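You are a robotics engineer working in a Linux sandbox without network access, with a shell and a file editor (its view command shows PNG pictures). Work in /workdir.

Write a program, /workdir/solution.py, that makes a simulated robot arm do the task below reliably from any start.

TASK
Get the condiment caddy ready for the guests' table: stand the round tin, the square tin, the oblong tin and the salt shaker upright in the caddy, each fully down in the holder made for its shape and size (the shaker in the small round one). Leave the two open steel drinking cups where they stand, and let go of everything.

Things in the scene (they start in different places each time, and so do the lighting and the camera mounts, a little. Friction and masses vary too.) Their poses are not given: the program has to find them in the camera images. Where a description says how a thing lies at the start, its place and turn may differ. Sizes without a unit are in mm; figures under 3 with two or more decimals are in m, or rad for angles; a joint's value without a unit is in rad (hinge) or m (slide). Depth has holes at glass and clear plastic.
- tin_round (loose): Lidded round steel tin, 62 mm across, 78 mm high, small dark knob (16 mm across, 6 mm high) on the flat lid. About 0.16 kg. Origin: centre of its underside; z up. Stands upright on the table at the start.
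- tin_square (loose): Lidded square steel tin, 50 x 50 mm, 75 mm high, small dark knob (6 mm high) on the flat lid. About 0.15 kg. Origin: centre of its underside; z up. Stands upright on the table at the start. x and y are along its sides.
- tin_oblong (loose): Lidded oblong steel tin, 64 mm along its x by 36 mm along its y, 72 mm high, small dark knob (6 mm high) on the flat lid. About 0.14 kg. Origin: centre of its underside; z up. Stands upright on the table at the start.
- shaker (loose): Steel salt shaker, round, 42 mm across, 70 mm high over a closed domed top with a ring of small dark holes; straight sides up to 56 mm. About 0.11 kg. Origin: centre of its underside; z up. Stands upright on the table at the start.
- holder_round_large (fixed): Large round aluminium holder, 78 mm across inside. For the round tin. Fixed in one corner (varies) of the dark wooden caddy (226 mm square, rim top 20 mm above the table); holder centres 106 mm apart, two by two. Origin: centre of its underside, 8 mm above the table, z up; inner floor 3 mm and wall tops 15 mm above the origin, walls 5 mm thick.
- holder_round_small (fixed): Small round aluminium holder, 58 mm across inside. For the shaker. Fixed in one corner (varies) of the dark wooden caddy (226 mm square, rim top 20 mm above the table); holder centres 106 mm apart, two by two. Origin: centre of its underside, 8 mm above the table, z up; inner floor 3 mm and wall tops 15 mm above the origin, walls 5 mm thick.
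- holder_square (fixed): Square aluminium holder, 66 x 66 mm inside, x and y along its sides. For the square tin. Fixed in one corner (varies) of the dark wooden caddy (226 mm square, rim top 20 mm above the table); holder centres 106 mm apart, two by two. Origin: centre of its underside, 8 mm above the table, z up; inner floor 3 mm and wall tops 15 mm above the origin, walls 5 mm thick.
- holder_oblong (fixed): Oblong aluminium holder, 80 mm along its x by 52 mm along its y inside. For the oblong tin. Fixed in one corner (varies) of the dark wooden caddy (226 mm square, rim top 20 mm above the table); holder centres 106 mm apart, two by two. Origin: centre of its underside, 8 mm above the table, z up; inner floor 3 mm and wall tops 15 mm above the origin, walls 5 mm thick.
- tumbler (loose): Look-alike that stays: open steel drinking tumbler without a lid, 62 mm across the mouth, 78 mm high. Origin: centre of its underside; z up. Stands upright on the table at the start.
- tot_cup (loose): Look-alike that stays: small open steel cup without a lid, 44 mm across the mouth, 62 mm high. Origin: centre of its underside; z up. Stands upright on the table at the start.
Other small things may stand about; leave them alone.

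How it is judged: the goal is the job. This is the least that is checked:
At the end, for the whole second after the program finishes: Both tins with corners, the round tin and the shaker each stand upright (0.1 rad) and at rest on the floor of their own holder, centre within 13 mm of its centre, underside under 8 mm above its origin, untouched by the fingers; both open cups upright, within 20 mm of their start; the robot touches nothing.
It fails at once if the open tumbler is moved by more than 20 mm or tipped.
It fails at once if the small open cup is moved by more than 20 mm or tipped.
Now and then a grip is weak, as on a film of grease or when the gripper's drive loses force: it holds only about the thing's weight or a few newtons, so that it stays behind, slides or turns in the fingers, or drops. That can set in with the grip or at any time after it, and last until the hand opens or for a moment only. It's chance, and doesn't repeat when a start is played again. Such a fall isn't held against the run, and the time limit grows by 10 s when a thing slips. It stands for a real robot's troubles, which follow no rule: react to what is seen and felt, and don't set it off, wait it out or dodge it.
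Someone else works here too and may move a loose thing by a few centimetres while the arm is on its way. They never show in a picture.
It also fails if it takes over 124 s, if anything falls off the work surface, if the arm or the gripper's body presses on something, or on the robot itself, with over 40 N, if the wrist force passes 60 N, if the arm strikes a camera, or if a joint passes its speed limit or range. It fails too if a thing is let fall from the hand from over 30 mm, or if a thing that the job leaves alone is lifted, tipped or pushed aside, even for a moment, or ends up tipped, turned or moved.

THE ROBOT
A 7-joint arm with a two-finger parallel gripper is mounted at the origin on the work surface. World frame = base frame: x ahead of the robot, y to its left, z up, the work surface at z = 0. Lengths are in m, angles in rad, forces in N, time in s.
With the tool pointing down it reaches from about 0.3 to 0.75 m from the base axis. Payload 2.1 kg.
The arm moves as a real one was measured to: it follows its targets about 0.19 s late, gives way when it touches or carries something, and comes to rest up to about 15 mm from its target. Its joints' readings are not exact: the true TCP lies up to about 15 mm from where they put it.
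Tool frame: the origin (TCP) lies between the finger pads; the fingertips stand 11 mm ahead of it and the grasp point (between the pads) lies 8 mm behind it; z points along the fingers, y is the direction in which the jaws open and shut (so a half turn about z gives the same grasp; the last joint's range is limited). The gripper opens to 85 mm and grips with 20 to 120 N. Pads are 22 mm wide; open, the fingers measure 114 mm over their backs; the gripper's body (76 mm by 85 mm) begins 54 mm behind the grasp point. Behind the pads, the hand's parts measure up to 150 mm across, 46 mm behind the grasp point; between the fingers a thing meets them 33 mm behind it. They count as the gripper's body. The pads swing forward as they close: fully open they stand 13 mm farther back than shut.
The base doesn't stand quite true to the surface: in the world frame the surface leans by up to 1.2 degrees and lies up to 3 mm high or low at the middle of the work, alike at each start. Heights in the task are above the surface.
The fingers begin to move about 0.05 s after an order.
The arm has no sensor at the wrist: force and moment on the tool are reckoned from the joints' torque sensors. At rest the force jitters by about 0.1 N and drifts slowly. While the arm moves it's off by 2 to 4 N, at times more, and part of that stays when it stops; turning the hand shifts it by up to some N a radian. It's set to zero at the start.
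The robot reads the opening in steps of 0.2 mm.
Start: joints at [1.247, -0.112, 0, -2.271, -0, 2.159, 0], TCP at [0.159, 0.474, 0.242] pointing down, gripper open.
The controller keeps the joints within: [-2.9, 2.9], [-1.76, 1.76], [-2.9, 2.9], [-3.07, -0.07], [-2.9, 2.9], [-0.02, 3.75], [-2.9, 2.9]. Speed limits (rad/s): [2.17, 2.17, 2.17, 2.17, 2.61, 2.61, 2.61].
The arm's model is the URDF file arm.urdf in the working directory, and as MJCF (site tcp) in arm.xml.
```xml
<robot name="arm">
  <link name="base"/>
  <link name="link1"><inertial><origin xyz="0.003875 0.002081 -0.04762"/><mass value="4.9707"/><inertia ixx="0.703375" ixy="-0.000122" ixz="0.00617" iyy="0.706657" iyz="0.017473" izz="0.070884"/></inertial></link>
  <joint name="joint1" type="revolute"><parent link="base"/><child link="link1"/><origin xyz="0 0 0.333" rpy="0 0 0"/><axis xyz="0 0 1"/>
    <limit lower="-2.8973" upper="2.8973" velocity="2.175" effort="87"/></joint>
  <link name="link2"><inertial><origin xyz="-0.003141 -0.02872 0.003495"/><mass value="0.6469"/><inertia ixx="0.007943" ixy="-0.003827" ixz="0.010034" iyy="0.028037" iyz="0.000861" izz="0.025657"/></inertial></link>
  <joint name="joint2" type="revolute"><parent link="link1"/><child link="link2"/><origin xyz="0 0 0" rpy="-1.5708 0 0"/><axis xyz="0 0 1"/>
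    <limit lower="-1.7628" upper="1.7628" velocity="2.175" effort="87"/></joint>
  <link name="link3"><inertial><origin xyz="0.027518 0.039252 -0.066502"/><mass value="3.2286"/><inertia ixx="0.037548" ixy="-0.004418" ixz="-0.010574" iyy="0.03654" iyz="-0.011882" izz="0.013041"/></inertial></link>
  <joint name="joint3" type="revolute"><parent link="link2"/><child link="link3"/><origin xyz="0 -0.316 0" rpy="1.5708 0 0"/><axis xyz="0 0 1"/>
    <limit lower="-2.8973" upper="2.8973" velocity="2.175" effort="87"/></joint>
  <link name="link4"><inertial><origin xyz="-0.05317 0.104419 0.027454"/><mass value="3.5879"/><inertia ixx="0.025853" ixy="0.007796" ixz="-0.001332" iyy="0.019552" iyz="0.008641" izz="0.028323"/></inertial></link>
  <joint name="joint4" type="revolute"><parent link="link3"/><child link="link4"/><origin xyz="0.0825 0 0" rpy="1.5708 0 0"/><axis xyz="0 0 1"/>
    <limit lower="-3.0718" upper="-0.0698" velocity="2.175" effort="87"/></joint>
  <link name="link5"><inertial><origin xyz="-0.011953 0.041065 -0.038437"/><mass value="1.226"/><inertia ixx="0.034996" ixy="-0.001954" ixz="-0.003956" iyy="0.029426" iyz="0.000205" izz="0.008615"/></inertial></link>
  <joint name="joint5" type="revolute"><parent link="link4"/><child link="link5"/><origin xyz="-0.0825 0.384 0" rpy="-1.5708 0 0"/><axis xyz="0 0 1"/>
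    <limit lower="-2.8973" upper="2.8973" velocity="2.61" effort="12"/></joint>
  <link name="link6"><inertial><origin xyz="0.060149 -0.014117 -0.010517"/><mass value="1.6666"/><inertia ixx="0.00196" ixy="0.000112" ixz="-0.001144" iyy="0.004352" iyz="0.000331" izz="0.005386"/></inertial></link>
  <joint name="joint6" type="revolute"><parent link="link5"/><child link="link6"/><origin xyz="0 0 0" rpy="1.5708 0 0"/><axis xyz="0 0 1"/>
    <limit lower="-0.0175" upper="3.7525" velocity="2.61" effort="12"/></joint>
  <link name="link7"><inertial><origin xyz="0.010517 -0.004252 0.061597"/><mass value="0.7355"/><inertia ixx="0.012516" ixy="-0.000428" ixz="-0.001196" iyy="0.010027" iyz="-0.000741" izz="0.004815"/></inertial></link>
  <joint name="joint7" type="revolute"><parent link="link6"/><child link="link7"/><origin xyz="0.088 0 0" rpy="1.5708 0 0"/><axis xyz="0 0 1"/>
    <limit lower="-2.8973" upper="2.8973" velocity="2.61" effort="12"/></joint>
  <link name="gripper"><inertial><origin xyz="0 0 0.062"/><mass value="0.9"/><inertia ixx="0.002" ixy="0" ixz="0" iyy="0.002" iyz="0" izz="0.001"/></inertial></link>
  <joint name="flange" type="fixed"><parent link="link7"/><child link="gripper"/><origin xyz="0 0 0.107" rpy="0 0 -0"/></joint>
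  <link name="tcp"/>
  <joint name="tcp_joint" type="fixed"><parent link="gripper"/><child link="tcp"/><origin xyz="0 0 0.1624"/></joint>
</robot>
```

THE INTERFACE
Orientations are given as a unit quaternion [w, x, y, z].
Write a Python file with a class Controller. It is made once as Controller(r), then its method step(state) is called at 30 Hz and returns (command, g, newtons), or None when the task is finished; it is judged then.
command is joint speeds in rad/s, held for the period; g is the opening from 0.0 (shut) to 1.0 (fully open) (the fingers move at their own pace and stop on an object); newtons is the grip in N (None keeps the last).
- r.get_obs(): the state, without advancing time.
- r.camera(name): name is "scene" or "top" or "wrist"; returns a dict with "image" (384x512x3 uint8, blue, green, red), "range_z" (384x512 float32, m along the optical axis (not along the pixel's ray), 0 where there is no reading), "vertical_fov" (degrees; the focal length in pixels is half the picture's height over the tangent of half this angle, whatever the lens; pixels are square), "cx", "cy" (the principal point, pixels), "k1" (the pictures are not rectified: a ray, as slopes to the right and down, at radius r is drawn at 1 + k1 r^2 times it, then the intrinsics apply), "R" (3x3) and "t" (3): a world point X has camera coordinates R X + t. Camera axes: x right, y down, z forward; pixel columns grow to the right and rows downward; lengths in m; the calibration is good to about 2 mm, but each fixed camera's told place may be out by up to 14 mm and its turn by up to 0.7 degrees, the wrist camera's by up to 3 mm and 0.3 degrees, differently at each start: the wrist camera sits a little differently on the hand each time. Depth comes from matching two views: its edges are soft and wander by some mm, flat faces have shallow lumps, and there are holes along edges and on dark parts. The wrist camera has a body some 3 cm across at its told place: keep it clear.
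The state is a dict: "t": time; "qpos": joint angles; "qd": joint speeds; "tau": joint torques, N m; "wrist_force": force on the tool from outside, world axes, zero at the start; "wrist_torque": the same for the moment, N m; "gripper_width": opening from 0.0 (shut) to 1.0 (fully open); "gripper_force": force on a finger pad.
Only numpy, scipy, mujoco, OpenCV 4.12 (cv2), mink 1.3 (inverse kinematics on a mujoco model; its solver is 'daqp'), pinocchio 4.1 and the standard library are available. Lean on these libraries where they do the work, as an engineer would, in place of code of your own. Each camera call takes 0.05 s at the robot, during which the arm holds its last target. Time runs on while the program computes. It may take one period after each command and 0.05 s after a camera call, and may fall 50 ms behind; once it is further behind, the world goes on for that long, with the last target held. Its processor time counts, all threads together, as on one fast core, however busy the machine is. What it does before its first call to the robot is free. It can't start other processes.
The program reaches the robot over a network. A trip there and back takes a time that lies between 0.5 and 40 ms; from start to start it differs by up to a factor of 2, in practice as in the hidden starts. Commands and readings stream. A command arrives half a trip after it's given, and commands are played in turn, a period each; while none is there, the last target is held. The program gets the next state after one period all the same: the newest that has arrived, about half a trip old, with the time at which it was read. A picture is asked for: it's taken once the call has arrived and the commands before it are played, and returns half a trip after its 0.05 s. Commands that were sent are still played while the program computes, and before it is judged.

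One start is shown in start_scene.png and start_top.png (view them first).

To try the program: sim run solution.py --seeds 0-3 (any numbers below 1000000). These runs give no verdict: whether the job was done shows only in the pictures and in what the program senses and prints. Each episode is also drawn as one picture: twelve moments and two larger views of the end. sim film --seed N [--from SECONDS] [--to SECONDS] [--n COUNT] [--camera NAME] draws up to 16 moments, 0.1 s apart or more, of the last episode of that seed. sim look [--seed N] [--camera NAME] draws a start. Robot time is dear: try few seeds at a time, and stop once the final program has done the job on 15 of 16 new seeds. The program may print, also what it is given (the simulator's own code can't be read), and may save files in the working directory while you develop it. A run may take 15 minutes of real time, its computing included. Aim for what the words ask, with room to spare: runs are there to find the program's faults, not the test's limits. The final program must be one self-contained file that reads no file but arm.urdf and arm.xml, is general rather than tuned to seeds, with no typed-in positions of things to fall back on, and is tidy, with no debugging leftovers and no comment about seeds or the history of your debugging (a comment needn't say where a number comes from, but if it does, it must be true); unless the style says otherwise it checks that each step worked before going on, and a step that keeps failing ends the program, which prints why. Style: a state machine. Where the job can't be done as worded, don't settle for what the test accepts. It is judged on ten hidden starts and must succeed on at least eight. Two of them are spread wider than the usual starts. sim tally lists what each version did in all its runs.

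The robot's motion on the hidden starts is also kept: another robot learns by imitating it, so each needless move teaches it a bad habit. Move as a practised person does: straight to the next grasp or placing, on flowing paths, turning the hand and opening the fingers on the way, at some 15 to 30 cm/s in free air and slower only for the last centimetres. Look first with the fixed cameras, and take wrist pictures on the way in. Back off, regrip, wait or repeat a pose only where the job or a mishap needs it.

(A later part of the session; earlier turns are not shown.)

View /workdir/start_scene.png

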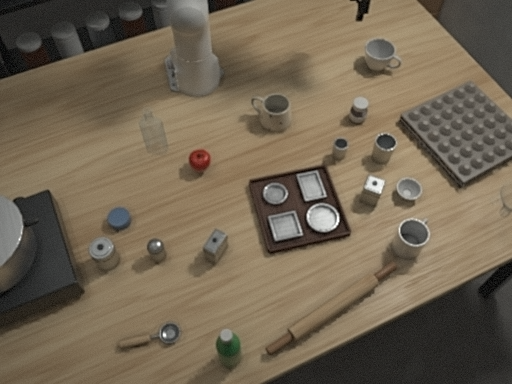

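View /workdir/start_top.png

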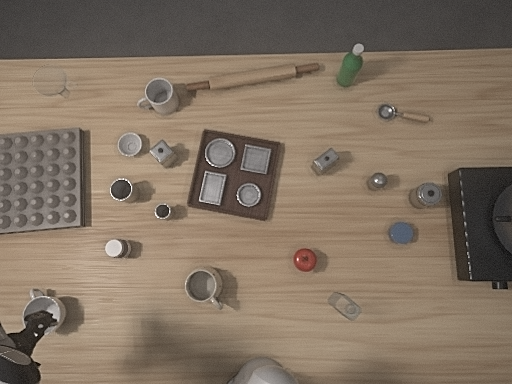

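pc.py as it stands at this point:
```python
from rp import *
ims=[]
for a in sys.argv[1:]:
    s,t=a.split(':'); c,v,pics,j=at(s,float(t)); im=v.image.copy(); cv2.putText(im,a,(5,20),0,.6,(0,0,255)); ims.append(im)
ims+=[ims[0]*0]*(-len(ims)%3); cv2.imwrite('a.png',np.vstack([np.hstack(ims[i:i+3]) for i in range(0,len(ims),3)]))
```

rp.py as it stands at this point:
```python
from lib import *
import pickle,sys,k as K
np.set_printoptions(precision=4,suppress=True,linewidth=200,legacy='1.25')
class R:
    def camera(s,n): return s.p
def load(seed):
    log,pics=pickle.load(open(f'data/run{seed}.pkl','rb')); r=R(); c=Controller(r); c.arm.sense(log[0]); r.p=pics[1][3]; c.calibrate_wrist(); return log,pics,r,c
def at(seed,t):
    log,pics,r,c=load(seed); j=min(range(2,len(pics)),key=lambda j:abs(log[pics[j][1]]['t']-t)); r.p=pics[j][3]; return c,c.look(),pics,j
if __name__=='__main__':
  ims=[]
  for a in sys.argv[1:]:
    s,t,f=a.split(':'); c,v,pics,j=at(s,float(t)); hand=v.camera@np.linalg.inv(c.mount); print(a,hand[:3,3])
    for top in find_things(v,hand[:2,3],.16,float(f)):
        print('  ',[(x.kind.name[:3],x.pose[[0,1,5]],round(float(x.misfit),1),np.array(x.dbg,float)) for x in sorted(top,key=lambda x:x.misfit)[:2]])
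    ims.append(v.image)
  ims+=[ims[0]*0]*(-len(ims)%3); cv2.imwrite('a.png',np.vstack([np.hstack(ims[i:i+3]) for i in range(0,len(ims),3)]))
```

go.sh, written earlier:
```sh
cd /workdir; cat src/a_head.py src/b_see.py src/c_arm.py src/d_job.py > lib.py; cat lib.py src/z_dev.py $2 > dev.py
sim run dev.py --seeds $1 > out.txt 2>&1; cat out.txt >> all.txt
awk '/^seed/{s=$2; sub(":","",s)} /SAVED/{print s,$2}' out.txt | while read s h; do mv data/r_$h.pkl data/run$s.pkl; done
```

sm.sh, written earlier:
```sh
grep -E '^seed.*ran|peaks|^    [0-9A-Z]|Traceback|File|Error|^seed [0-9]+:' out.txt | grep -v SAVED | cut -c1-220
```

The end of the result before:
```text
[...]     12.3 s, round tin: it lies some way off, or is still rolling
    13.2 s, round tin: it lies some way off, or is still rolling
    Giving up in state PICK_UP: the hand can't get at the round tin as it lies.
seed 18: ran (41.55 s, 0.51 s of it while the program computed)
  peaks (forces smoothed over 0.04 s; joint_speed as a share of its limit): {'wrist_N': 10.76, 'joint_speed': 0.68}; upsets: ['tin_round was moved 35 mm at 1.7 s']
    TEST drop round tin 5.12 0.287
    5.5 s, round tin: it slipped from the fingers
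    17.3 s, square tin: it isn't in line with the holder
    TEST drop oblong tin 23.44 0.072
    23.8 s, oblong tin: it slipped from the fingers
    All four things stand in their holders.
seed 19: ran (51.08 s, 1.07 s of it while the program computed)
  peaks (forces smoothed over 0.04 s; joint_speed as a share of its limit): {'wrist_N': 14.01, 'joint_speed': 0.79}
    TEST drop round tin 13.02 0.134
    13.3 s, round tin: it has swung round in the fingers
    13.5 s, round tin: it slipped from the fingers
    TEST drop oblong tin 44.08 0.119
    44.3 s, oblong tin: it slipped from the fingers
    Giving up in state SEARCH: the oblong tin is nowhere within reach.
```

```bash
cd /workdir; grep -E '^seed.*ran|TEST|found|slanted opt|rest at' out.txt | cut -c1-170; python pc.py 14:7.2 14:39 15:43.5 15:46.8 15:49 17:14 19:45 19:46.5 16:15; awk '/^seed 18: ran/,/SAVED/' out.txt | grep -B4 'in line'
```

View /workdir/a.png

```text
seed 14: ran (39.91 s, 0.72 s of it while the program computed)
    TEST drop round tin 5.91 0.024
      8.07 found [ 0.6442 -0.0653  0.0612 -1.5643 -0.2725  1.0868] [-0.1716  0.985  -0.017 ]
      8.07 slanted options 36 [2.3, 2.4, 2.5, 2.5, 2.6, 3.1, 3.1, 3.2]
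      13.51 slanted options 119 [0.9, 0.9, 1.0, 1.0, 1.2, 1.2, 1.3, 1.3]
      13.51 rest at [ 0.5965  0.2003  0.0643  0.7845 -0.      1.5708] [-0. -0.  1.]
      20.67 found [ 0.6042  0.2019  0.0095 -0.004  -0.0236  0.    ] [-0.0236  0.004   0.9997]
    TEST drop oblong tin 37.21 0.08
      38.34 found [0.5092 0.0199 0.0351 1.3321 0.2888 0.2163] [ 0.2073 -0.9563  0.2062]
      38.34 slanted options 0 []
seed 15: ran (50.42 s, 1.02 s of it while the program computed)
    TEST drop round tin 11.47 0.136
      11.81 slanted options 120 [0.7, 0.8, 0.8, 0.9, 0.9, 0.9, 1.0, 1.0]
      11.81 rest at [ 0.4245  0.2728  0.0711 -0.3579  0.2066  1.0472] [0. 0. 1.]
      12.60 found [ 0.6004  0.1137  0.0683 -1.6165 -0.4338 -0.5741] [-0.2578  0.9607 -0.1027]
      12.60 slanted options 20 [3.3, 3.4, 3.5, 4.2, 4.3, 4.3, 4.3, 4.4]
      18.00 slanted options 140 [0.8, 0.9, 0.9, 0.9, 0.9, 1.0, 1.0, 1.0]
      18.00 rest at [ 0.418   0.2564  0.0712  0.9075 -0.      1.5708] [-0. -0.  1.]
      25.87 found [ 0.4268  0.2613  0.0119  0.0095 -0.0234  0.    ] [-0.0234 -0.0095  0.9997]
    TEST drop shaker 42.61 0.07
      48.86 found [ 0.7395  0.3995  0.0367  1.0123 -1.2147  0.7419] [-0.7682 -0.6402 -0.0104]
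      48.86 slanted options 0 []
seed 16: ran (63.28 s, 0.5 s of it while the program computed)
    TEST drop round tin 4.68 0.12
      5.75 found [ 0.5396 -0.0115  0.0319  0.0019 -0.0278 -1.9714] [-0.0278 -0.0019  0.9996]
    TEST drop square tin 14.06 0.078
      15.29 found [0.555  0.0531 0.0457 1.3555 0.0421 1.6056] [ 0.0304 -0.9766  0.213 ]
      15.29 slanted options 16 [9.6, 9.7, 10.4, 10.5, 10.6, 10.7, 11.4, 11.5]
      20.88 slanted options 50 [21.2, 21.2, 21.3, 21.6, 21.6, 21.6, 21.7, 22.7]
      20.88 rest at [ 0.4324  0.1961  0.0323  0.2365 -0.1098 -2.0055] [-0.4211 -0.907   0.    ]
      27.54 found [ 0.4571  0.2361  0.0349  1.4349 -0.6517  1.1613] [-0.4135 -0.9105 -0.0052]
      27.54 slanted options 34 [1.4, 1.5, 1.7, 1.8, 2.3, 2.4, 2.5, 2.7]
      32.51 slanted options 111 [0.3, 0.4, 0.5, 0.5, 0.7, 0.9, 0.9, 1.0]
      32.51 rest at [ 0.4748  0.2354  0.055   0.9068 -0.5235  1.0472] [0. 0. 1.]
      41.44 found [ 0.4863  0.2354  0.0111  0.0024 -0.0215  1.0821] [-0.0215 -0.0024  0.9998]
seed 17: ran (15.52 s, 0.24 s of it while the program computed)
    TEST drop round tin 11.26 0.071
      14.06 found [ 0.5988 -0.2366  0.0371  1.0854  1.1124  2.6452] [ 0.7156 -0.6983  0.0166]
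      14.06 slanted options 8 [3.3, 3.5, 4.3, 4.5, 5.4, 5.5, 6.4, 6.5]
seed 18: ran (41.55 s, 0.51 s of it while the program computed)
    TEST drop round tin 5.12 0.287
      6.28 found [ 0.6157  0.1097  0.0097 -0.0096 -0.0171  0.    ] [-0.0171  0.0096  0.9998]
    TEST drop oblong tin 23.44 0.072
      24.44 found [ 0.5419 -0.1288  0.028   0.1732 -0.0648  0.9691] [-0.0645 -0.1722  0.9829]
      24.44 slanted options 8 [1.4, 1.7, 2.6, 2.7, 2.9, 2.9, 3.1, 3.3]
seed 19: ran (51.08 s, 1.07 s of it while the program computed)
    TEST drop round tin 13.02 0.134
      13.28 slanted options 89 [1.1, 1.3, 1.5, 1.8, 1.8, 1.8, 1.9, 2.0]
      13.28 rest at [ 0.4025  0.2163  0.0665 -0.5419 -0.9385 -0.5236] [0. 0. 1.]
      14.07 found [ 0.5041 -0.0466  0.0615 -1.7491  0.2433 -0.4726] [ 0.1351  0.9717 -0.1939]
      14.07 slanted options 28 [5.5, 6.1, 6.4, 6.5, 6.9, 7.0, 7.1, 7.4]
      19.56 slanted options 136 [0.9, 1.0, 1.0, 1.2, 1.2, 1.3, 1.4, 1.4]
      19.56 rest at [ 0.4411  0.1765  0.0659  0.9061 -0.     -1.5708] [0. 0. 1.]
      26.89 found [ 0.4495  0.1787  0.0075  0.002  -0.0189  0.    ] [-0.0189 -0.002   0.9998]
    TEST drop oblong tin 44.08 0.119
      15.93 load [ 0.003   0.     -0.0017] [-0.0042  0.     -1.    ] [0.0024 0.     0.0448]
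      15.93 caddy [ 0.0032  0.002   0.0016 -0.0085 -0.0015 -0.0043] (492, 1.7590626645876302, 4)
      16.73 load [-0.      0.      0.0059] [ 0.0002  0.     -1.    ] [0.0023 0.     0.0507]
      16.73 caddy [ 0.0014  0.0026  0.0007 -0.0025 -0.0001 -0.0004] (421, 1.9125719380130266, 8)
    17.3 s, square tin: it isn't in line with the holder
```

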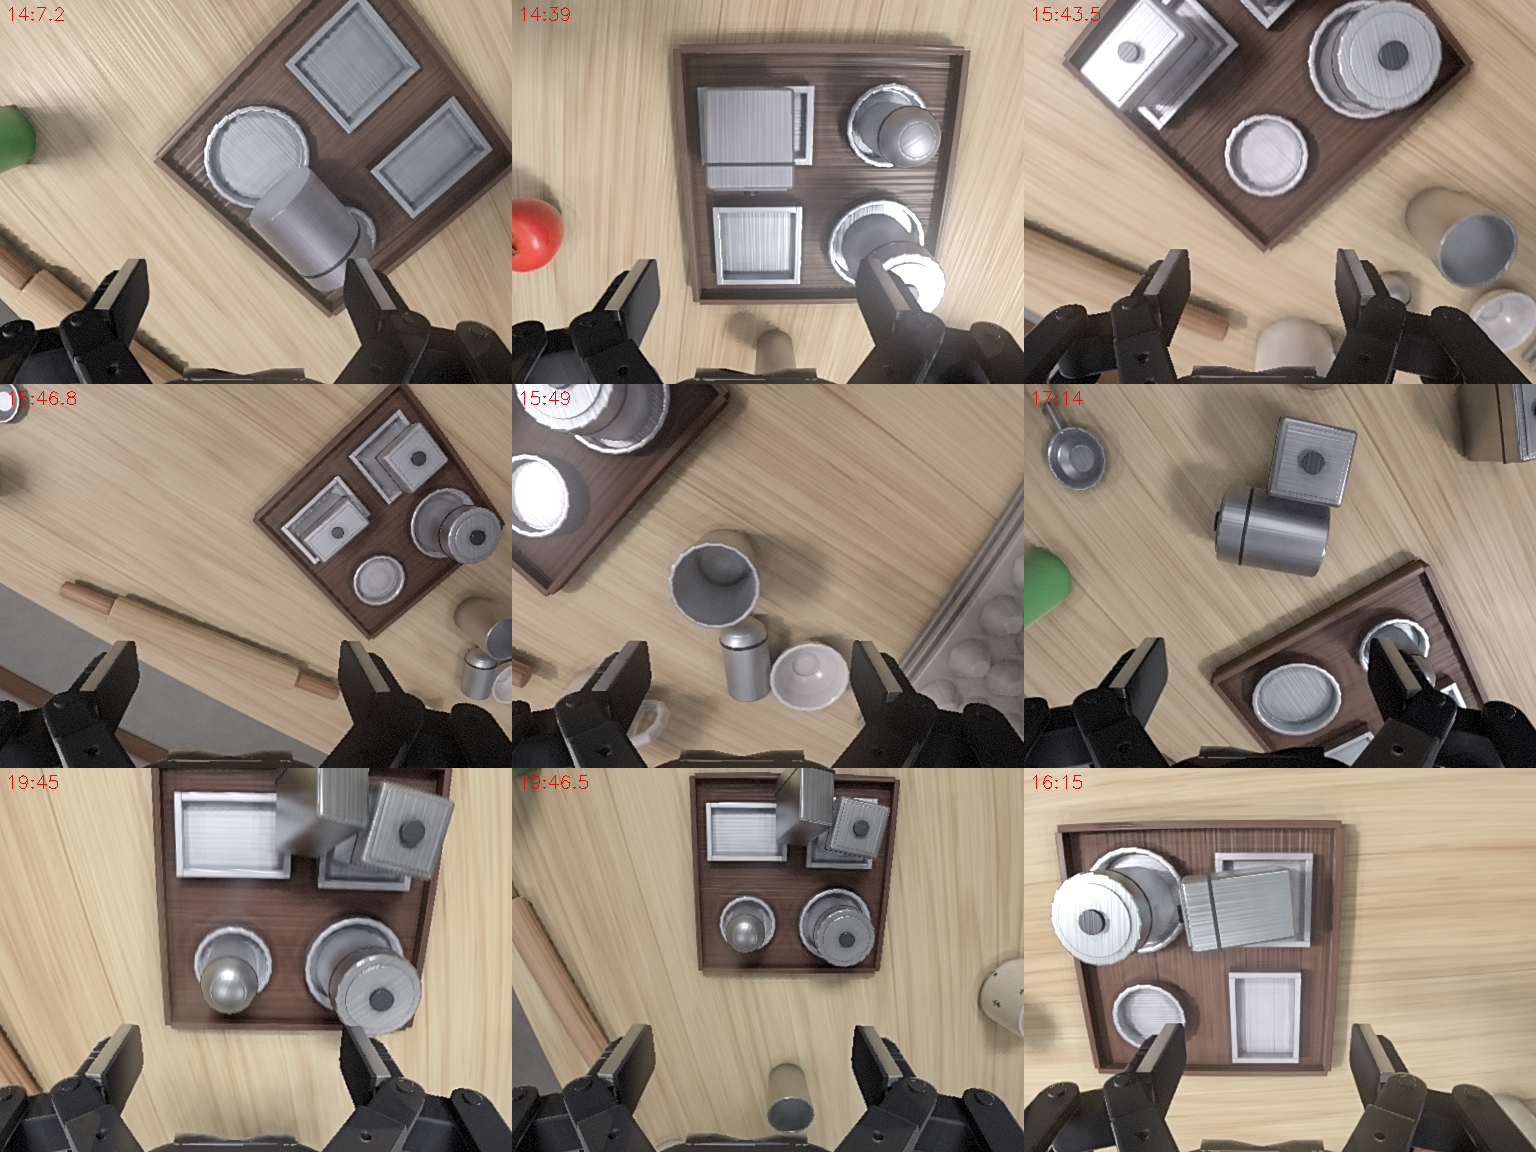

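```bash
cd /workdir; cat > d14.py <<'E'
from rp import *
c,v,pics,j=at(14,38.34); c.obstacles=Obstacles(View(pics[0][3],False),np.array([.159,.474])); c.obstacles.rough=c.obstacles.rough[:0]; c.obstacles.update(v); k=OBLONG_TIN
m=find_fallen(v,k,np.array([[9,9,1.]]),np.array([.55,-.03])); print(m); pose=thing_pose(m); c.arm.origin[5]=.2
pts=c.obstacles.near(pose[:2],.3,(k,c.above_table(pose)))
for p,op,cost,span in c.slanted_grasps(k,m):
    h=hand_frame(c.above_table(p)); x,y,z=into(h,pts).T; B=hand_boxes(op); G=np.array([np.max([abs(x-a)-b,abs(y)-d,z-f],0) for a,b,d,f in B]); b,i=np.unravel_index(G.argmin(),G.shape)
    if op>.08: print(p,round(cost,1),'box',b,G.min().round(4),into(h,pts[i]),pts[i,2].round(3))
E
cat src/a_head.py src/b_see.py src/c_arm.py src/d_job.py > lib.py; python d14.py
```

```text
[[ 0.9772 -0.0464  0.2073  0.5092]
 [ 0.2124  0.2009 -0.9563  0.0199]
 [ 0.0027  0.9785  0.2062  0.0351]
 [ 0.      0.      0.      1.    ]]
[ 0.5183 -0.0222  0.0442  0.8208  0.1763  1.7861] 1.0 box 0 -0.0038 [-0.003  -0.0394  0.0072] 0.032
[ 0.5183 -0.0222  0.0442  0.6844  0.1465  1.7859] 0.9 box 0 -0.0035 [-0.002  -0.0394  0.0075] 0.032
[ 0.5183 -0.0222  0.0442  0.565   0.1204  1.7857] 1.0 box 0 -0.0033 [-0.0011 -0.0394  0.0077] 0.032
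[ 0.5183 -0.0222  0.0442  0.4457  0.0943  1.7855] 1.0 box 0 -0.0032 [-0.0001 -0.0394  0.0078] 0.032
[ 0.5183 -0.0222  0.0442  0.3092  0.0645  1.7853] 1.2 box 0 -0.0033 [ 0.001  -0.0394  0.0077] 0.032
[ 0.5183 -0.0222  0.0442  0.0534  0.0088  1.7849] 8.0 box 0 -0.0038 [ 0.0029 -0.0394  0.0072] 0.032
[ 0.5183 -0.0222  0.0442 -0.2024 -0.0468  1.7846] 8.0 box 0 -0.0048 [ 0.0047 -0.0394  0.0062] 0.032
[ 0.515  -0.0069  0.0409 -0.4583 -0.1022  1.7842] 8.2 box 0 -0.0021 [-0.0093 -0.0394  0.0089] 0.032
[ 0.515  -0.0069  0.0409 -0.7141 -0.1575  1.7838] 8.5 box 0 -0.0014 [0.0086 0.0452 0.0096] 0.023
[ 0.515  -0.0069  0.0409 -0.7141 -0.1575 -1.3578] 8.5 box 0 -0.0014 [-0.0086 -0.0452  0.0096] 0.023
[ 0.515  -0.0069  0.0409 -0.4583 -0.1022 -1.3574] 8.2 box 0 -0.0021 [0.0093 0.0394 0.0089] 0.032
[ 0.5183 -0.0222  0.0442 -0.2024 -0.0468 -1.357 ] 8.0 box 0 -0.0048 [-0.0047  0.0394  0.0062] 0.032
[ 0.5183 -0.0222  0.0442  0.0534  0.0088 -1.3567] 8.0 box 0 -0.0038 [-0.0029  0.0394  0.0072] 0.032
[ 0.5183 -0.0222  0.0442  0.3092  0.0645 -1.3563] 1.2 box 0 -0.0033 [-0.001   0.0394  0.0077] 0.032
[ 0.5183 -0.0222  0.0442  0.4457  0.0943 -1.3561] 1.0 box 0 -0.0032 [0.0001 0.0394 0.0078] 0.032
[ 0.5183 -0.0222  0.0442  0.565   0.1204 -1.3559] 1.0 box 0 -0.0033 [0.0011 0.0394 0.0077] 0.032
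[ 0.5183 -0.0222  0.0442  0.6844  0.1465 -1.3557] 0.9 box 0 -0.0035 [0.002  0.0394 0.0075] 0.032
[ 0.5183 -0.0222  0.0442  0.8208  0.1763 -1.3555] 1.0 box 0 -0.0038 [0.003  0.0394 0.0072] 0.032
```

```bash
cd /workdir; ls; wc -l src/*; cat go.sh sm.sh; cat src/a_head.py src/b_see.py
```

```bash
cd /workdir; cat src/c_arm.py
```

```bash
cd /workdir; head -c 29000 src/d_job.py
```

```bash
cd /workdir; tail -c +29001 src/d_job.py; cat src/z_dev.py src/y_lay.py src/y_drop.py
```

```text
a.png
all.txt
an.py
arm.urdf
arm.xml
b.png
b.py
c.png
cal.py
chk.py
d14.py
data
dev.py
ev.py
exp1.py
ff.py
fit.py
fit2.py
fit3.py
fp.pkl
fp.py
go.sh
grab.py
grabn.sh
k.py
lib.py
ob.py
out.txt
pc.py
per.py
pics
plant0.16.npy
plant0.npy
rep.py
rp.py
sm.sh
src
start_scene.png
start_top.png
sur.py
t1.py
t2.py
t3.py
t4.py
tr.py
v.py
  141 src/a_head.py
  486 src/b_see.py
  270 src/c_arm.py
  709 src/d_job.py
   13 src/y_drop.py
   21 src/y_lay.py
   25 src/z_dev.py
 1665 total
cd /workdir; cat src/a_head.py src/b_see.py src/c_arm.py src/d_job.py > lib.py; cat lib.py src/z_dev.py $2 > dev.py
sim run dev.py --seeds $1 > out.txt 2>&1; cat out.txt >> all.txt
awk '/^seed/{s=$2; sub(":","",s)} /SAVED/{print s,$2}' out.txt | while read s h; do mv data/r_$h.pkl data/run$s.pkl; done
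grep -E '^seed.*ran|peaks|^    [0-9A-Z]|Traceback|File|Error|^seed [0-9]+:' out.txt | grep -v SAVED | cut -c1-220
"""Stand three tins and a salt shaker in their holders in the condiment caddy.

The top camera gives a rough map of the table. Wrist pictures taken on the way in correct it
relative to the hand, which cancels the errors of the fixed camera and of the joint readings.
Paths are sums of overlapping smooth strokes, so corrections blend in while the arm moves.
A state machine (class Controller) runs the job and checks each step.

Lengths are in m, angles in rad. "Height" is above the table, "z" is in the arm's frame.
"""
import enum
import functools
import itertools
import os
from collections import Counter, deque
from dataclasses import dataclass

import cv2
import mink
import mujoco
import numpy as np
from scipy.ndimage import map_coordinates, median_filter
from scipy.optimize import least_squares, linear_sum_assignment
from scipy.spatial import KDTree
from scipy.spatial.transform import Rotation
from scipy.stats import iqr

cv2.setNumThreads(1)

DT = 1 / 30
UP = np.array([0.0, 0.0, 1.0])


# ---------------------------------------------------------------- things and geometry

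@dataclass(frozen=True)
class Kind:
    """A thing that goes into the caddy."""
    name: str
    length: float   # along its x
    width: float    # along its y
    height: float
    round: bool
    knob: bool

    @property
    def period(self):
        """The smallest turn about its axis that leaves a cornered thing the same."""
        return np.pi / 2 if self.length == self.width else np.pi

    def outline(self, xy):
        """Signed distance from the thing's outline, for points in its own frame."""
        x, y = xy[..., 0], xy[..., 1]
        if self.round:
            return np.hypot(x, y) - self.width / 2
        return np.maximum(np.abs(x) - self.length / 2, np.abs(y) - self.width / 2)

    def surface(self, points):
        """Approximate signed distance from the thing's surface, for points in its own frame."""
        z, radius = points[..., 2], np.hypot(points[..., 0], points[..., 1])
        body = np.maximum(self.outline(points), np.maximum(z - self.height, -z))
        if self.knob:
            knob = np.maximum(radius - KNOB_RADIUS, np.abs(z - self.height) - KNOB_HEIGHT)
            return np.minimum(body, knob)
        return np.maximum(body, np.hypot(radius, np.maximum(z - DOME_CENTRE, 0)) - DOME_RADIUS)


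ROUND_TIN = Kind("round tin", 0.062, 0.062, 0.078, round=True, knob=True)
SQUARE_TIN = Kind("square tin", 0.050, 0.050, 0.075, round=False, knob=True)
OBLONG_TIN = Kind("oblong tin", 0.064, 0.036, 0.072, round=False, knob=True)
SHAKER = Kind("shaker", 0.042, 0.042, 0.070, round=True, knob=False)
KINDS = (ROUND_TIN, SQUARE_TIN, OBLONG_TIN, SHAKER)

KNOB_RADIUS, KNOB_HEIGHT = 0.008, 0.006
DOME_CENTRE, DOME_RADIUS = 0.050, 0.0225    # a sphere that matches the shaker's shoulder

CADDY_HALF, CADDY_FLOOR, RIM_TOP, RIM_WIDTH = 0.117, 0.008, 0.020, 0.008
HOLDER_PLAY, HOLDER_WALL, HOLDER_FLOOR, HOLDER_TOP = 0.008, 0.005, 0.011, 0.023
CORNERS = 0.053 * np.array([[1, 1], [1, -1], [-1, 1], [-1, -1]])


def turn(xy, angle):
    """Points turned about the vertical; xy[..., 0] and angle broadcast."""
    c, s = np.cos(angle), np.sin(angle)
    return np.stack([c * xy[..., 0] - s * xy[..., 1], s * xy[..., 0] + c * xy[..., 1]], -1)


def wrap(angle, period=2 * np.pi):
    return (angle + period / 2) % period - period / 2


def square_grid(half, step):
    """Grid of (x, y) around the origin, laid out as a picture with x along the rows."""
    axis = np.arange(-round(half / step), round(half / step) + 1) * step
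    return np.dstack(np.meshgrid(axis, axis))


def frame(position, rotation):
    matrix = np.eye(4)
    matrix[:3, :3], matrix[:3, 3] = rotation, position
    return matrix


def into(matrix, points):
    """Points in the coordinates of a frame."""
    return (points - matrix[:3, 3]) @ matrix[:3, :3]


# A pose is (x, y, z, lean about x, lean about y, yaw). With no lean a thing stands upright and
# the hand points straight down.
FLIP = np.diag([1.0, -1.0, -1.0, 1.0])


def thing_frame(pose):
    rotation = Rotation.from_rotvec([pose[3], pose[4], 0]) * Rotation.from_rotvec(pose[5] * UP)
    return frame(pose[:3], rotation.as_matrix())


def hand_frame(pose):
    return thing_frame(pose) @ FLIP


def thing_pose(matrix, near_yaw=0.0):
    axis = matrix[:3, 2]
    tilt = np.array([-axis[1], axis[0], 0]) / np.sinc(np.arccos(np.clip(axis[2], -1, 1)) / np.pi)
    heading = Rotation.from_rotvec(-tilt).apply(matrix[:3, 0])
    yaw = near_yaw + wrap(np.arctan2(heading[1], heading[0]) - near_yaw)
    return np.r_[matrix[:3, 3], tilt[:2], yaw]


def hand_pose(matrix, near_yaw):
    return thing_pose(matrix @ FLIP, near_yaw)


def middle_of(kind, matrix):
    return matrix[:3, 3] + matrix[:3, 2] * kind.height / 2


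def lean(pose):
    return np.linalg.norm(pose[3:5])


# ---------------------------------------------------------------- pictures

CELL = 0.003    # of height maps


@functools.lru_cache(maxsize=None)
def pixel_rays(shape, focal, cx, cy, k1):
    """The undistorted ray (x, y, 1) of every pixel."""
    rows, cols = np.indices(shape, dtype=np.float32)
    intrinsics = np.array([[focal, 0, cx], [0, focal, cy], [0, 0, 1]])
    slopes = cv2.undistortPoints(np.dstack([cols, rows]).reshape(-1, 1, 2), intrinsics,
                                 np.array([k1, 0, 0, 0]))
    return np.dstack([slopes.reshape(*shape, 2), np.ones(shape, np.float32)])


def fit_table(points, tolerance):
    """(a, b, c) of z = ax + by + c: the near-level plane with most points on it and few below."""
    points = points[np.abs(points[:, 2]) < 0.045].astype(float)
    if len(points) < 20:
        return np.zeros(3)
    rows = np.c_[points[:, :2], np.ones(len(points))]
    triples = np.random.default_rng(0).integers(len(points), size=(100, 3))
    planes = (np.linalg.pinv(rows[triples]) @ points[triples, 2:])[..., 0]
    above = points[:, 2] - planes @ rows.T
    score = (np.abs(above) < tolerance).sum(1) - 3 * (above < -2 * tolerance).sum(1)
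    plane = planes[np.argmax(score - 1e6 * (np.abs(planes[:, :2]).max(1) > 0.06))]
    for _ in range(3):
        near = np.abs(points[:, 2] - rows @ plane) < tolerance
        plane = np.linalg.lstsq(rows[near], points[near, 2], rcond=None)[0]
    return plane


def on_table(plane, xy, height, yaw):
    """The pose of something upright at a height above the table."""
    return np.r_[xy, xy @ plane[:2] + plane[2] + height, plane[1], -plane[0], yaw]


class View:
    """A picture with its points in the arm's frame and their heights above the table."""

    def __init__(self, shot, close_up):
        depth = shot["range_z"]
        self.image, self.depth, self.close_up = shot["image"], depth, close_up
        self.camera = frame(-shot["R"].T @ shot["t"], shot["R"].T)
        self.focal = depth.shape[0] / 2 / np.tan(np.radians(shot["vertical_fov"]) / 2)
        self.centre, self.k1 = np.array([shot["cx"], shot["cy"]]), shot["k1"]
        rays = pixel_rays(depth.shape, self.focal, *self.centre, self.k1)
        self.points = cv2.transform(rays * depth[..., None], self.camera[:3])
        self.valid = depth > 0
        self.hidden = np.zeros(depth.shape, np.uint8)
        self.plane = fit_table(self.points[::10, ::10][self.valid[::10, ::10]],
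                               0.002 if close_up else 0.005)
        a, b, c = self.plane
        self.heights = cv2.transform(self.points, np.array([[-a, -b, 1, -c]]))
        self.heights[~self.valid] = np.nan

    def hide(self, mask):
        """Leave out the pixels of the robot and what it holds, and the soft edge around them."""
        self.hidden = cv2.dilate((mask & self.valid).astype(np.uint8), np.ones((11, 11), np.uint8))
        self.heights[self.hidden > 0] = np.nan

    def pixels(self, points):
        local = into(self.camera, points)
        slopes = local[..., :2] / np.maximum(local[..., 2:], 1e-3)
        spread = np.minimum(slopes[..., :1] ** 2 + slopes[..., 1:] ** 2, 2.0)
        return (slopes * (1 + self.k1 * spread) * self.focal + self.centre).astype(np.float32)

    def sample(self, layer, xy, height, outside=np.nan, method=cv2.INTER_NEAREST):
        """A picture layer's values where the grid of points xy at a height is seen."""
        points = np.dstack([xy, xy @ self.plane[:2] + self.plane[2] + height])
        return cv2.remap(layer, self.pixels(points), None, method, borderValue=outside)

    def seen_past(self, points):
        """How far beyond each point the camera sees (negative if it's covered; NaN if unknown)."""
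        depth = np.where(np.isnan(self.heights), np.nan, self.depth)
        seen = cv2.remap(depth, self.pixels(points)[None], None, cv2.INTER_NEAREST, borderValue=np.nan)
        return seen[0] - into(self.camera, points)[:, 2]

    @functools.cached_property
    def solid(self):
        """Pixels that lie on a surface and not on the smear behind an edge."""
        nearest = cv2.erode(np.where(self.valid, self.depth, np.float32(9)), np.ones((5, 5), np.uint8))
        return self.valid & (self.depth - nearest < 0.008)

    def cloud(self, low, high, solid=False):
        """Points (x, y, height) within a band of heights."""
        thin = np.s_[::2, ::2] if self.close_up else np.s_[:, :]
        heights = self.heights[thin]
        chosen = (heights > low) & (heights < high) & (self.solid[thin] if solid else True)
        return np.c_[self.points[thin][chosen][:, :2], heights[chosen]]

    def glass(self):
        """Points (x, y, height) that may belong to clear things, which leave big holes in depth."""
        holes = cv2.morphologyEx((~self.valid).astype(np.uint8), cv2.MORPH_OPEN, np.ones((9, 9), np.uint8))
        xy = square_grid(0.8, 2 * CELL)
        footing = self.sample(holes, xy, 0.0, outside=0)
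        reach = cv2.dilate(footing, np.ones((5, 5), np.uint8)) > 0
        return np.c_[xy[reach], np.full(reach.sum(), 0.14)]


def height_map(cloud, centre, half, cell=CELL):
    """The greatest height in each cell of square_grid(half, cell) + centre; 0 where there's none."""
    middle = round(half / cell)
    index = np.rint((cloud[:, :2] - centre) / cell).astype(int) + middle
    inside = ((index >= 0) & (index <= 2 * middle)).all(1)
    heights = np.zeros((2 * middle + 1, 2 * middle + 1), np.float32)
    np.maximum.at(heights, (index[inside, 1], index[inside, 0]), cloud[inside, 2].astype(np.float32))
    return heights


def disc(radius):
    return cv2.getStructuringElement(cv2.MORPH_ELLIPSE, (2 * radius + 1, 2 * radius + 1))


# ---------------------------------------------------------------- finding standing things

PATCH_STEP = 0.0015
PATCH = square_grid(0.045, PATCH_STEP)
PATCH_RADIUS = np.linalg.norm(PATCH, axis=-1)
SHAKER_SLICE = 0.008    # the shaker is measured this far below its top ...
SHAKER_SLICE_RADIUS = 0.0185    # ... where the dome has this radius


@dataclass
class Sighting:
    kind: Kind
    pose: np.ndarray    # of its underside
    misfit: float       # up to about 1 for a true match


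@functools.lru_cache(maxsize=None)
def top_templates(kind):
    """Yaws, and for each the share of every PATCH cell that the thing's top covers."""
    yaws = np.zeros(1) if kind.round else np.arange(0, kind.period, np.radians(2))
    if kind.knob:
        distance = kind.outline(turn(PATCH, -yaws[:, None, None]))
    else:
        distance = PATCH_RADIUS[None] - SHAKER_SLICE_RADIUS
    return yaws, np.clip(0.5 - distance / 0.003, 0, 1).reshape(len(yaws), -1).astype(np.float32)


def closed_tops(view, centre, half, footing):
    """Centres and heights of solid tops about as high and large as those of the things."""
    heights = height_map(view.cloud(footing + 0.056, footing + 0.1), centre, half)
    solid = cv2.morphologyEx((heights > 0).astype(np.uint8), cv2.MORPH_CLOSE, np.ones((2, 2), np.uint8))
    solid = cv2.morphologyEx(solid, cv2.MORPH_OPEN, disc(3))
    count, labels, stats, middles = cv2.connectedComponentsWithStats(solid, connectivity=4)
    for label in range(1, count):
        if stats[label, cv2.CC_STAT_AREA] * CELL ** 2 < 0.008:
            top = np.percentile(heights[labels == label], 65)
            yield centre + (middles[label] - round(half / CELL)) * CELL, float(top)


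def top_evidence(view, xy, level):
    """For each PATCH cell: up to 1 where something reaches this level, -1 where not, 0 if unknown."""
    above = view.sample(view.heights, PATCH + xy, level) - level
    evidence = np.nan_to_num(np.clip(above / (0.002 if view.close_up else 0.008), -1, 1))
    evidence[above > 0.03] = 0
    return evidence


def patch_colours(view, xy, level):
    return view.sample(view.image, PATCH + xy, level, (0, 0, 0), cv2.INTER_LINEAR).astype(np.float32) + 3


def find_knob(view, xy, top):
    """The spot on the top at xy that is darker than all around it, and its log contrast."""
    grey = cv2.GaussianBlur(np.log(patch_colours(view, xy, top + 0.002).sum(-1)), (0, 0), 1.3)
    ring = np.rint(turn(np.array([0.012 / PATCH_STEP, 0]), np.arange(8) * np.pi / 4)).astype(int)
    around = np.min([np.roll(grey, shift, (0, 1)) for shift in ring], axis=0)
    solid = cv2.blur(top_evidence(view, xy, top - 0.014), (9, 9)) > 0.6
    contrast = np.where(solid & (PATCH_RADIUS < (0.022 if view.close_up else 0.012)), around - grey, 0)
    best = np.unravel_index(np.argmax(contrast), contrast.shape)
    if contrast[best] <= 0:
        return xy, 0.0
    centre = PATCH[best]
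    for _ in range(4):
        radius = np.hypot(PATCH[..., 0] - centre[0], PATCH[..., 1] - centre[1])
        knob, lid = np.median(grey[radius < 0.006]), np.median(grey[np.abs(radius - 0.013) < 0.002])
        darkness = np.clip((lid - grey[radius < 0.0115]) / max(lid - knob, 0.05) - 0.3, 1e-6, 0.4)
        centre = np.average(PATCH[radius < 0.0115], 0, darkness)
    return xy + centre, contrast[best]


def warmth(colours):
    """How much redder than blue: about 0 on steel, more on wood."""
    return (colours[..., 2] - colours[..., 0]) / (colours[..., 2] + colours[..., 0])


def match_outline(kind, evidence):
    """The yaw at which the thing's top fits the evidence best, and the area left unexplained."""
< truncated lines 391-401 >
..._colours(view, xy, top))[PATCH_RADIUS < 0.014])) > 0.15:
        return []
    area_scale, height_scale = (250e-6, 0.0022) if near else (300e-6, 0.004)
    knob_xy, contrast = find_knob(view, xy, top)
    lid = top_evidence(view, knob_xy, top - (0.006 if near else 0.014))
    if not near:
        # From afar the colours keep their edges better than the depth does.
        hue = warmth(patch_colours(view, knob_xy, top))
        steel, wood = np.median(hue[PATCH_RADIUS < 0.016]), np.percentile(hue, 75)
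        lid = 0.3 * lid + np.clip(1 - 4 * (hue - steel) / max(wood - steel, 0.05), -1, 1) * 0.7
    level = top - (SHAKER_SLICE if near else 0.014)
    match = cv2.filter2D(top_evidence(view, xy, level), -1, top_templates(SHAKER)[1].reshape(lid.shape))
    dome_xy = xy + PATCH[match >= match.max() - 0.03 * abs(match.max())].mean(0)
    dome = top_evidence(view, dome_xy, level)
    shading = iqr(np.log(patch_colours(view, dome_xy, top).sum(-1)[PATCH_RADIUS < 0.013]))

    sightings = []
    for kind in KINDS:
        centre = knob_xy if kind.knob else dome_xy
        yaw, unexplained = match_outline(kind, lid if kind.knob else dome)
        middle = view.sample(view.heights, PATCH + centre, top)[PATCH_RADIUS < 0.013]
        if np.isfinite(middle).sum() < 20:
            continue
        height_error = np.nanmedian(middle) - footing - kind.height
        if kind.knob:
            height_error -= 0.0023
            look_error = max(0.3 - contrast, 0) / 0.08
        else:   # a dome has no knob and, unlike a jar's flat lid, is shaded unevenly
            height_error += 0.0 if near else 0.0025
            look_error = max(0.2 - shading, 0) / 0.07 + (0 if near else max(contrast - 0.2, 0) / 0.1)
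        misfit = unexplained / area_scale + (height_error / height_scale) ** 2 + look_error ** 2
        sightings.append(Sighting(kind, on_table(view.plane, centre, footing, yaw), misfit))
        sightings[-1].dbg = (contrast if kind.knob else shading, unexplained * 1e6, height_error * 1e3)
    return sightings


def find_things(view, centre, half, footing=0.0):
    """Sightings within a square about centre, one list for each closed top."""
    found = (sight(view, xy, top, footing) for xy, top in closed_tops(view, centre, half, footing))
    return [sightings for sightings in found if sightings]


def assign(found, kinds, limit):
    """The best sighting of each kind, each on a top of its own."""
    misfits = np.full((len(kinds), len(found) + len(kinds)), float(limit))
    options = {(kinds.index(s.kind), top): s for top, sightings in enumerate(found)
               for s in sightings if s.kind in kinds and s.misfit < limit}
    for cell, sighting in options.items():
        misfits[cell] = sighting.misfit
    return {kinds[cell[0]]: options[cell] for cell in zip(*linear_sum_assignment(misfits)) if cell in options}


# ---------------------------------------------------------------- things in any attitude

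def fit_thing(kind, points, start, free=range(6)):
    """The frame near start at which the thing's surface meets the points, and the share it meets.

    Only the listed ones of the three shifts and three turns (about its middle) are changed.
    """
    points = points[::max(1, len(points) // 400)].astype(float)
    middle = middle_of(kind, start)

    def moved(values):
        change = np.zeros(6)
        change[list(free)] = values
        rotation = cv2.Rodrigues(change[3:] / 0.03)[0]
        return frame(middle + change[:3] - rotation @ middle, rotation) @ start

    def distances(values):
        return kind.surface(into(moved(values), points))

    options = dict(f_scale=0.001, x_scale=0.01, max_nfev=15, ftol=1e-3)
    fit = least_squares(distances, np.zeros(len(free)), loss="soft_l1", **options)
    if np.mean(np.abs(fit.fun) > 0.004) > 0.02:     # strays pull on the first fit, but hardly on this one
        fit = least_squares(distances, fit.x, loss="cauchy", **options)
    return moved(fit.x), np.mean(np.abs(fit.fun) < 0.0025)


def refit(view, kind, matrix, margin):
    """fit_thing to what a wrist picture shows within a margin of where the thing should be."""
    thin = np.s_[::2, ::2]
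    points = view.points[thin][view.solid[thin]]
    points = points[points[:, 2] > points[:, :2] @ view.plane[:2] + view.plane[2] + 0.026]
    points = points[kind.surface(into(matrix, points)) < margin]
    return fit_thing(kind, points, matrix) if len(points) > 150 else (matrix, 0.0)


def fit_load(kind, points, guess):
    """A held thing's frame among the points between the fingers, or None. It can only slide and swing."""
    if len(points) < 100:
        return None
    best, best_share = None, 0.5
    for swing, slide in itertools.product((0, 0.5, -0.5), (0, 0.012, 0.024)):
        start = frame(slide * UP, Rotation.from_rotvec([0, swing, 0]).as_matrix()) @ guess
        load, share = fit_thing(kind, points, start, free=(0, 2, 4))
        if share > best_share:
            best, best_share = load, share
        if best_share > 0.85:
            break
    return best


def resting_frames(kind, points):
    """Rough frames of a thing whose upper side these points may be: standing, or lying on a side."""
    top = np.percentile(points[:, 2], 80)
    (x, y), _, degrees = cv2.minAreaRect(points[:, :2].astype(np.float32))
    for yaw in np.radians(degrees) + np.arange(4) * np.pi / 2:
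        if top > kind.height - 0.01:
            yield thing_frame(np.r_[x, y, top - kind.height, 0, 0, yaw])
        for roll, thickness in {kind.width: (0, kind.width), kind.length: (np.pi / 2, kind.length)}.values():
            rotation = Rotation.from_euler("zxz", [roll, np.pi / 2, yaw]).as_matrix()
            yield frame(np.r_[x, y, top - thickness / 2] - rotation[:, 2] * kind.height / 2, rotation)


def top_end_up(view, kind, matrix, blob):
    """The frame of a thing on its side, turned end over end if the dark seam under its top says so."""
    along = np.clip(into(matrix, view.points[blob])[:, 2] / kind.height * 60, 0, 59).astype(int)
    counts = np.bincount(along, minlength=60)
    tone = np.bincount(along, np.log(view.image[blob].sum(-1) + 9.0), 60) / np.maximum(counts, 1)
    dip = (median_filter(tone, 9) - tone) * (counts > 15)
    DBG.append((dip[-20:-5].max(), dip[5:20].max(), dip.argmax()))
    return matrix if dip[-20:-5].max() > dip[5:20].max() else matrix @ frame(kind.height * UP, FLIP[:3, :3])


def find_fallen(view, kind, known, caddy_xy):
    """The frame of a thing that may stand, lean or lie anywhere in a wrist picture, or None.

    Unless it stands on the table, it's only looked for away from the known points of other things.
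    """
    standing = assign(find_things(view, view.camera[:2, 3], 0.25), [kind], limit=2.0)
    if standing:
        return thing_frame(standing[kind].pose)
    others = KDTree(known[known[:, 2] > 0.03, :2])
    inside = np.mgrid[-0.032:0.033:0.004, -0.032:0.033:0.004, 0:0.08:0.004].reshape(3, -1).T
    depth_inside = -kind.surface(inside)
    inside = inside[(depth_inside > 0.002) & (depth_inside < 0.0065)]
    raised = (view.heights > 0.027) & (view.heights < 0.13) & view.solid
    raised = cv2.morphologyEx(raised.astype(np.uint8), cv2.MORPH_OPEN, np.ones((3, 3), np.uint8))
    count, labels = cv2.connectedComponents(raised, connectivity=4)
    best, best_score = None, 0.7
    for label in range(1, count):
        blob = labels == label
        area = np.sum(view.depth[blob] ** 2) / view.focal ** 2
        if not 0.0007 < area < 0.012 or abs(np.median(warmth(view.image[blob] + 3.0))) > 0.25:
            continue
        points = view.points[blob]
        if np.mean(others.query(points[::20, :2])[0] < 0.010) > 0.6:
            continue
        in_caddy = np.linalg.norm(points[:, :2].mean(0) - caddy_xy) < 0.17
        for start in resting_frames(kind, points):
            matrix, share = fit_thing(kind, points, start)
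            body = inside @ matrix[:3, :3].T + matrix[:3, 3]
            past = view.seen_past(body)
            heights = body[:, 2] - body[:, :2] @ view.plane[:2] - view.plane[2]
            if heights.min() > (0.032 if in_caddy else 0.012) or matrix[2, 2] > 0.995 and not in_caddy:
                continue
            score = share - 3 * np.mean((past > 0.002) | (heights < -0.002)) - np.mean(np.isnan(past)) ** 2
            DBG.append((label, round(score, 2), round(share, 2), matrix[:3, 3], matrix[:3, 2]))
            if score > best_score:
                best, best_score = (matrix, blob), score
    if best is None:
        return None
    return top_end_up(view, kind, *best) if best[0][2, 2] < 0.8 else best[0]

DBG = []


def newcomers(before, after):
    """Places where something low has appeared between two pictures of a fixed camera, largest first."""
    risen = (after.heights - before.heights > 0.02) & (after.heights < 0.11)
    risen = cv2.morphologyEx(risen.astype(np.uint8), cv2.MORPH_OPEN, disc(3))
    count, labels, stats, _ = cv2.connectedComponentsWithStats(risen)
    order = sorted(range(1, count), key=lambda label: -stats[label, cv2.CC_STAT_AREA])
    return [np.median(after.points[labels == label][:, :2], axis=0) for label in order]


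# ---------------------------------------------------------------- finding the caddy

def ramp(distance, softness):
    """1 inside a shape, 0 outside, with a soft edge."""
    return 0.5 - 0.5 * np.tanh(distance / softness)


class Caddy:
    """Pose of the caddy, and for each kind the place and turn of its holder in it."""
    STEP = 0.002
    GRID = square_grid(0.130, STEP)

    def __init__(self, pose, layout):
        self.pose, self.layout, self.rough = pose, layout, True
        grid = self.GRID
        edge = np.abs(grid).max(-1) - CADDY_HALF
        relief = RIM_TOP * ramp(edge, 0.002) - (RIM_TOP - CADDY_FLOOR) * ramp(edge + RIM_WIDTH, 0.002)
        for kind, (corner, yaw) in layout.items():
            wall = kind.outline(turn(grid - corner, -yaw)) - HOLDER_PLAY
            relief += (HOLDER_TOP - CADDY_FLOOR) * ramp(wall - HOLDER_WALL, 0.002)
            relief -= (HOLDER_TOP - HOLDER_FLOOR) * ramp(wall, 0.002)
        self.relief = relief.astype(np.float32)

    def seat(self, kind):
        """The pose of a thing that stands in the middle of its holder."""
        corner, yaw = self.layout[kind]
        return thing_pose(thing_frame(self.pose) @ thing_frame(np.r_[corner, HOLDER_FLOOR, 0, 0, yaw]))

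    def relief_at(self, xy):
        cells = (xy / self.STEP + len(self.GRID) // 2).reshape(-1, 2)
        return map_coordinates(self.relief, cells.T[::-1], order=1).reshape(xy.shape[:-1])

    def measure(self, view, reach):
        """The caddy's pose in a wrist picture, up to reach from where it's thought to be, or None."""
        xy, yaw = self.pose[:2], self.pose[5]
        cloud = view.cloud(-0.012, 0.032)
        cloud = cloud[np.abs(turn(cloud[:, :2] - xy, -yaw)).max(1) < 0.130 + reach]
        if len(cloud) < 2000:
            return None
        # Coarse search: the walls, which stand out from their surroundings, against the model's.
        local = np.c_[turn(cloud[:, :2] - xy, -yaw), cloud[:, 2] + 0.02]
        heights = height_map(local, np.zeros(2), 0.130 + reach, self.STEP)
        seen = (heights > 0).astype(np.float32)
        walls = seen * (heights - cv2.blur(heights, (11, 11)) / (cv2.blur(seen, (11, 11)) + 1e-6))
        match = cv2.matchTemplate(walls, self.relief - cv2.blur(self.relief, (11, 11)), cv2.TM_CCORR)
        xy = xy + turn((np.array(cv2.minMaxLoc(match)[3]) - len(match) // 2) * self.STEP, yaw)
        # Fine fit of place, turn and the plane underneath.
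        cloud = cloud[np.abs(turn(cloud[:, :2] - xy, -yaw)).max(1) < 0.125]
        cloud = cloud[np.random.default_rng(0).integers(len(cloud), size=2000)]
        offsets = cloud[:, :2] - xy

        def residuals(v):
            return cloud[:, 2] - offsets @ v[3:5] - v[5] - self.relief_at(turn(offsets - v[:2], -yaw - v[2]))

        fit = least_squares(residuals, np.zeros(6), loss="soft_l1", f_scale=0.0015, max_nfev=8,
                            x_scale=[1, 1, 10, 5, 5, 1], ftol=1e-3)
        v = fit.x
        model = cloud[:, 2] - offsets @ v[3:5] - v[5] - fit.fun
        on_walls = model > 0.015
        self.dbg = (on_walls.sum(), np.median(np.abs(fit.fun[on_walls])) * 1e3, fit.nfev, v)
        if on_walls.sum() < 60 or np.median(np.abs(fit.fun[on_walls])) > 0.003:
            return None
        plane = view.plane + np.r_[v[3:5], v[5] - v[3:5] @ xy]
        return on_table(plane, xy + v[:2], 0.0, yaw + v[2])


def find_caddy(view):
    """The caddy in a picture from above: a low dark square with four bright holders. Or None."""
    grid = square_grid(0.8, CELL)
    grey = cv2.cvtColor(view.image, cv2.COLOR_BGR2GRAY).astype(np.float32)
    tone = view.sample(grey, grid, 0.016, method=cv2.INTER_LINEAR)
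    heights = view.sample(view.heights, grid, 0.016)
    raised = cv2.blur(((heights > 0.005) & (heights < 0.028)).astype(np.float32), (75, 75))
    centre = grid[np.unravel_index(np.argmax(raised), raised.shape)]

    def tones(xy, yaw, points):
        where = (turn(points, yaw) + xy) / CELL + len(grid) // 2
        return cv2.remap(level, where.astype(np.float32), None, cv2.INTER_LINEAR)

    near = (np.abs(grid[..., 0] - centre[0]) < 0.1) & (np.abs(grid[..., 1] - centre[1]) < 0.1)
    dark, bright = np.nanpercentile(tone[near], [20, 85])
    level = np.nan_to_num(np.clip(2 * (tone - dark) / (0.6 * (bright - dark)) - 1, -1, 1)).astype(np.float32)
    # Pose: dark wood along the rim and on the cross between the holders, bright spots within.
    points = square_grid(0.129, CELL)
    edge = np.abs(points).max(-1)
    spots = np.linalg.norm(np.abs(points) - CORNERS[0], axis=-1) < 0.030
    wood = ((edge > 0.100) | (np.abs(points).min(-1) < 0.007)) & (edge < CADDY_HALF)
    template = (spots * 1.0 + (edge > CADDY_HALF + 0.002) - wood).astype(np.float32)
    window, trials = square_grid(0.129 + 0.036, CELL), []
    for yaw in np.radians(np.arange(-45, 45, 1.5)):
        match = cv2.matchTemplate(tones(centre, yaw, window), template, cv2.TM_CCORR)
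        _, score, _, cell = cv2.minMaxLoc(match)
        trials.append((score, yaw, *(centre + turn((np.array(cell) - len(match) // 2) * CELL, yaw))))
    score, yaw, *xy = max(trials)
    if score < 0.4 * np.abs(template).sum():
        return None
    # Layout: which holder's outline, with which turn, fits which corner.
    points = square_grid(0.052, 0.002)
    fits = np.array([[[(tones(xy, yaw, points + corner)
                        * (kind.outline(turn(points, quarter)) < HOLDER_PLAY + HOLDER_WALL)).sum()
                       for quarter in (0, np.pi / 2)] for corner in CORNERS] for kind in KINDS])
    _, corners = linear_sum_assignment(fits.max(-1), maximize=True)
    layout = {kind: (CORNERS[c], np.argmax(fits[k, c]) * np.pi / 2)
              for k, (kind, c) in enumerate(zip(KINDS, corners))}


    return Caddy(on_table(view.plane, np.array(xy), 0.0, yaw), layout)
```

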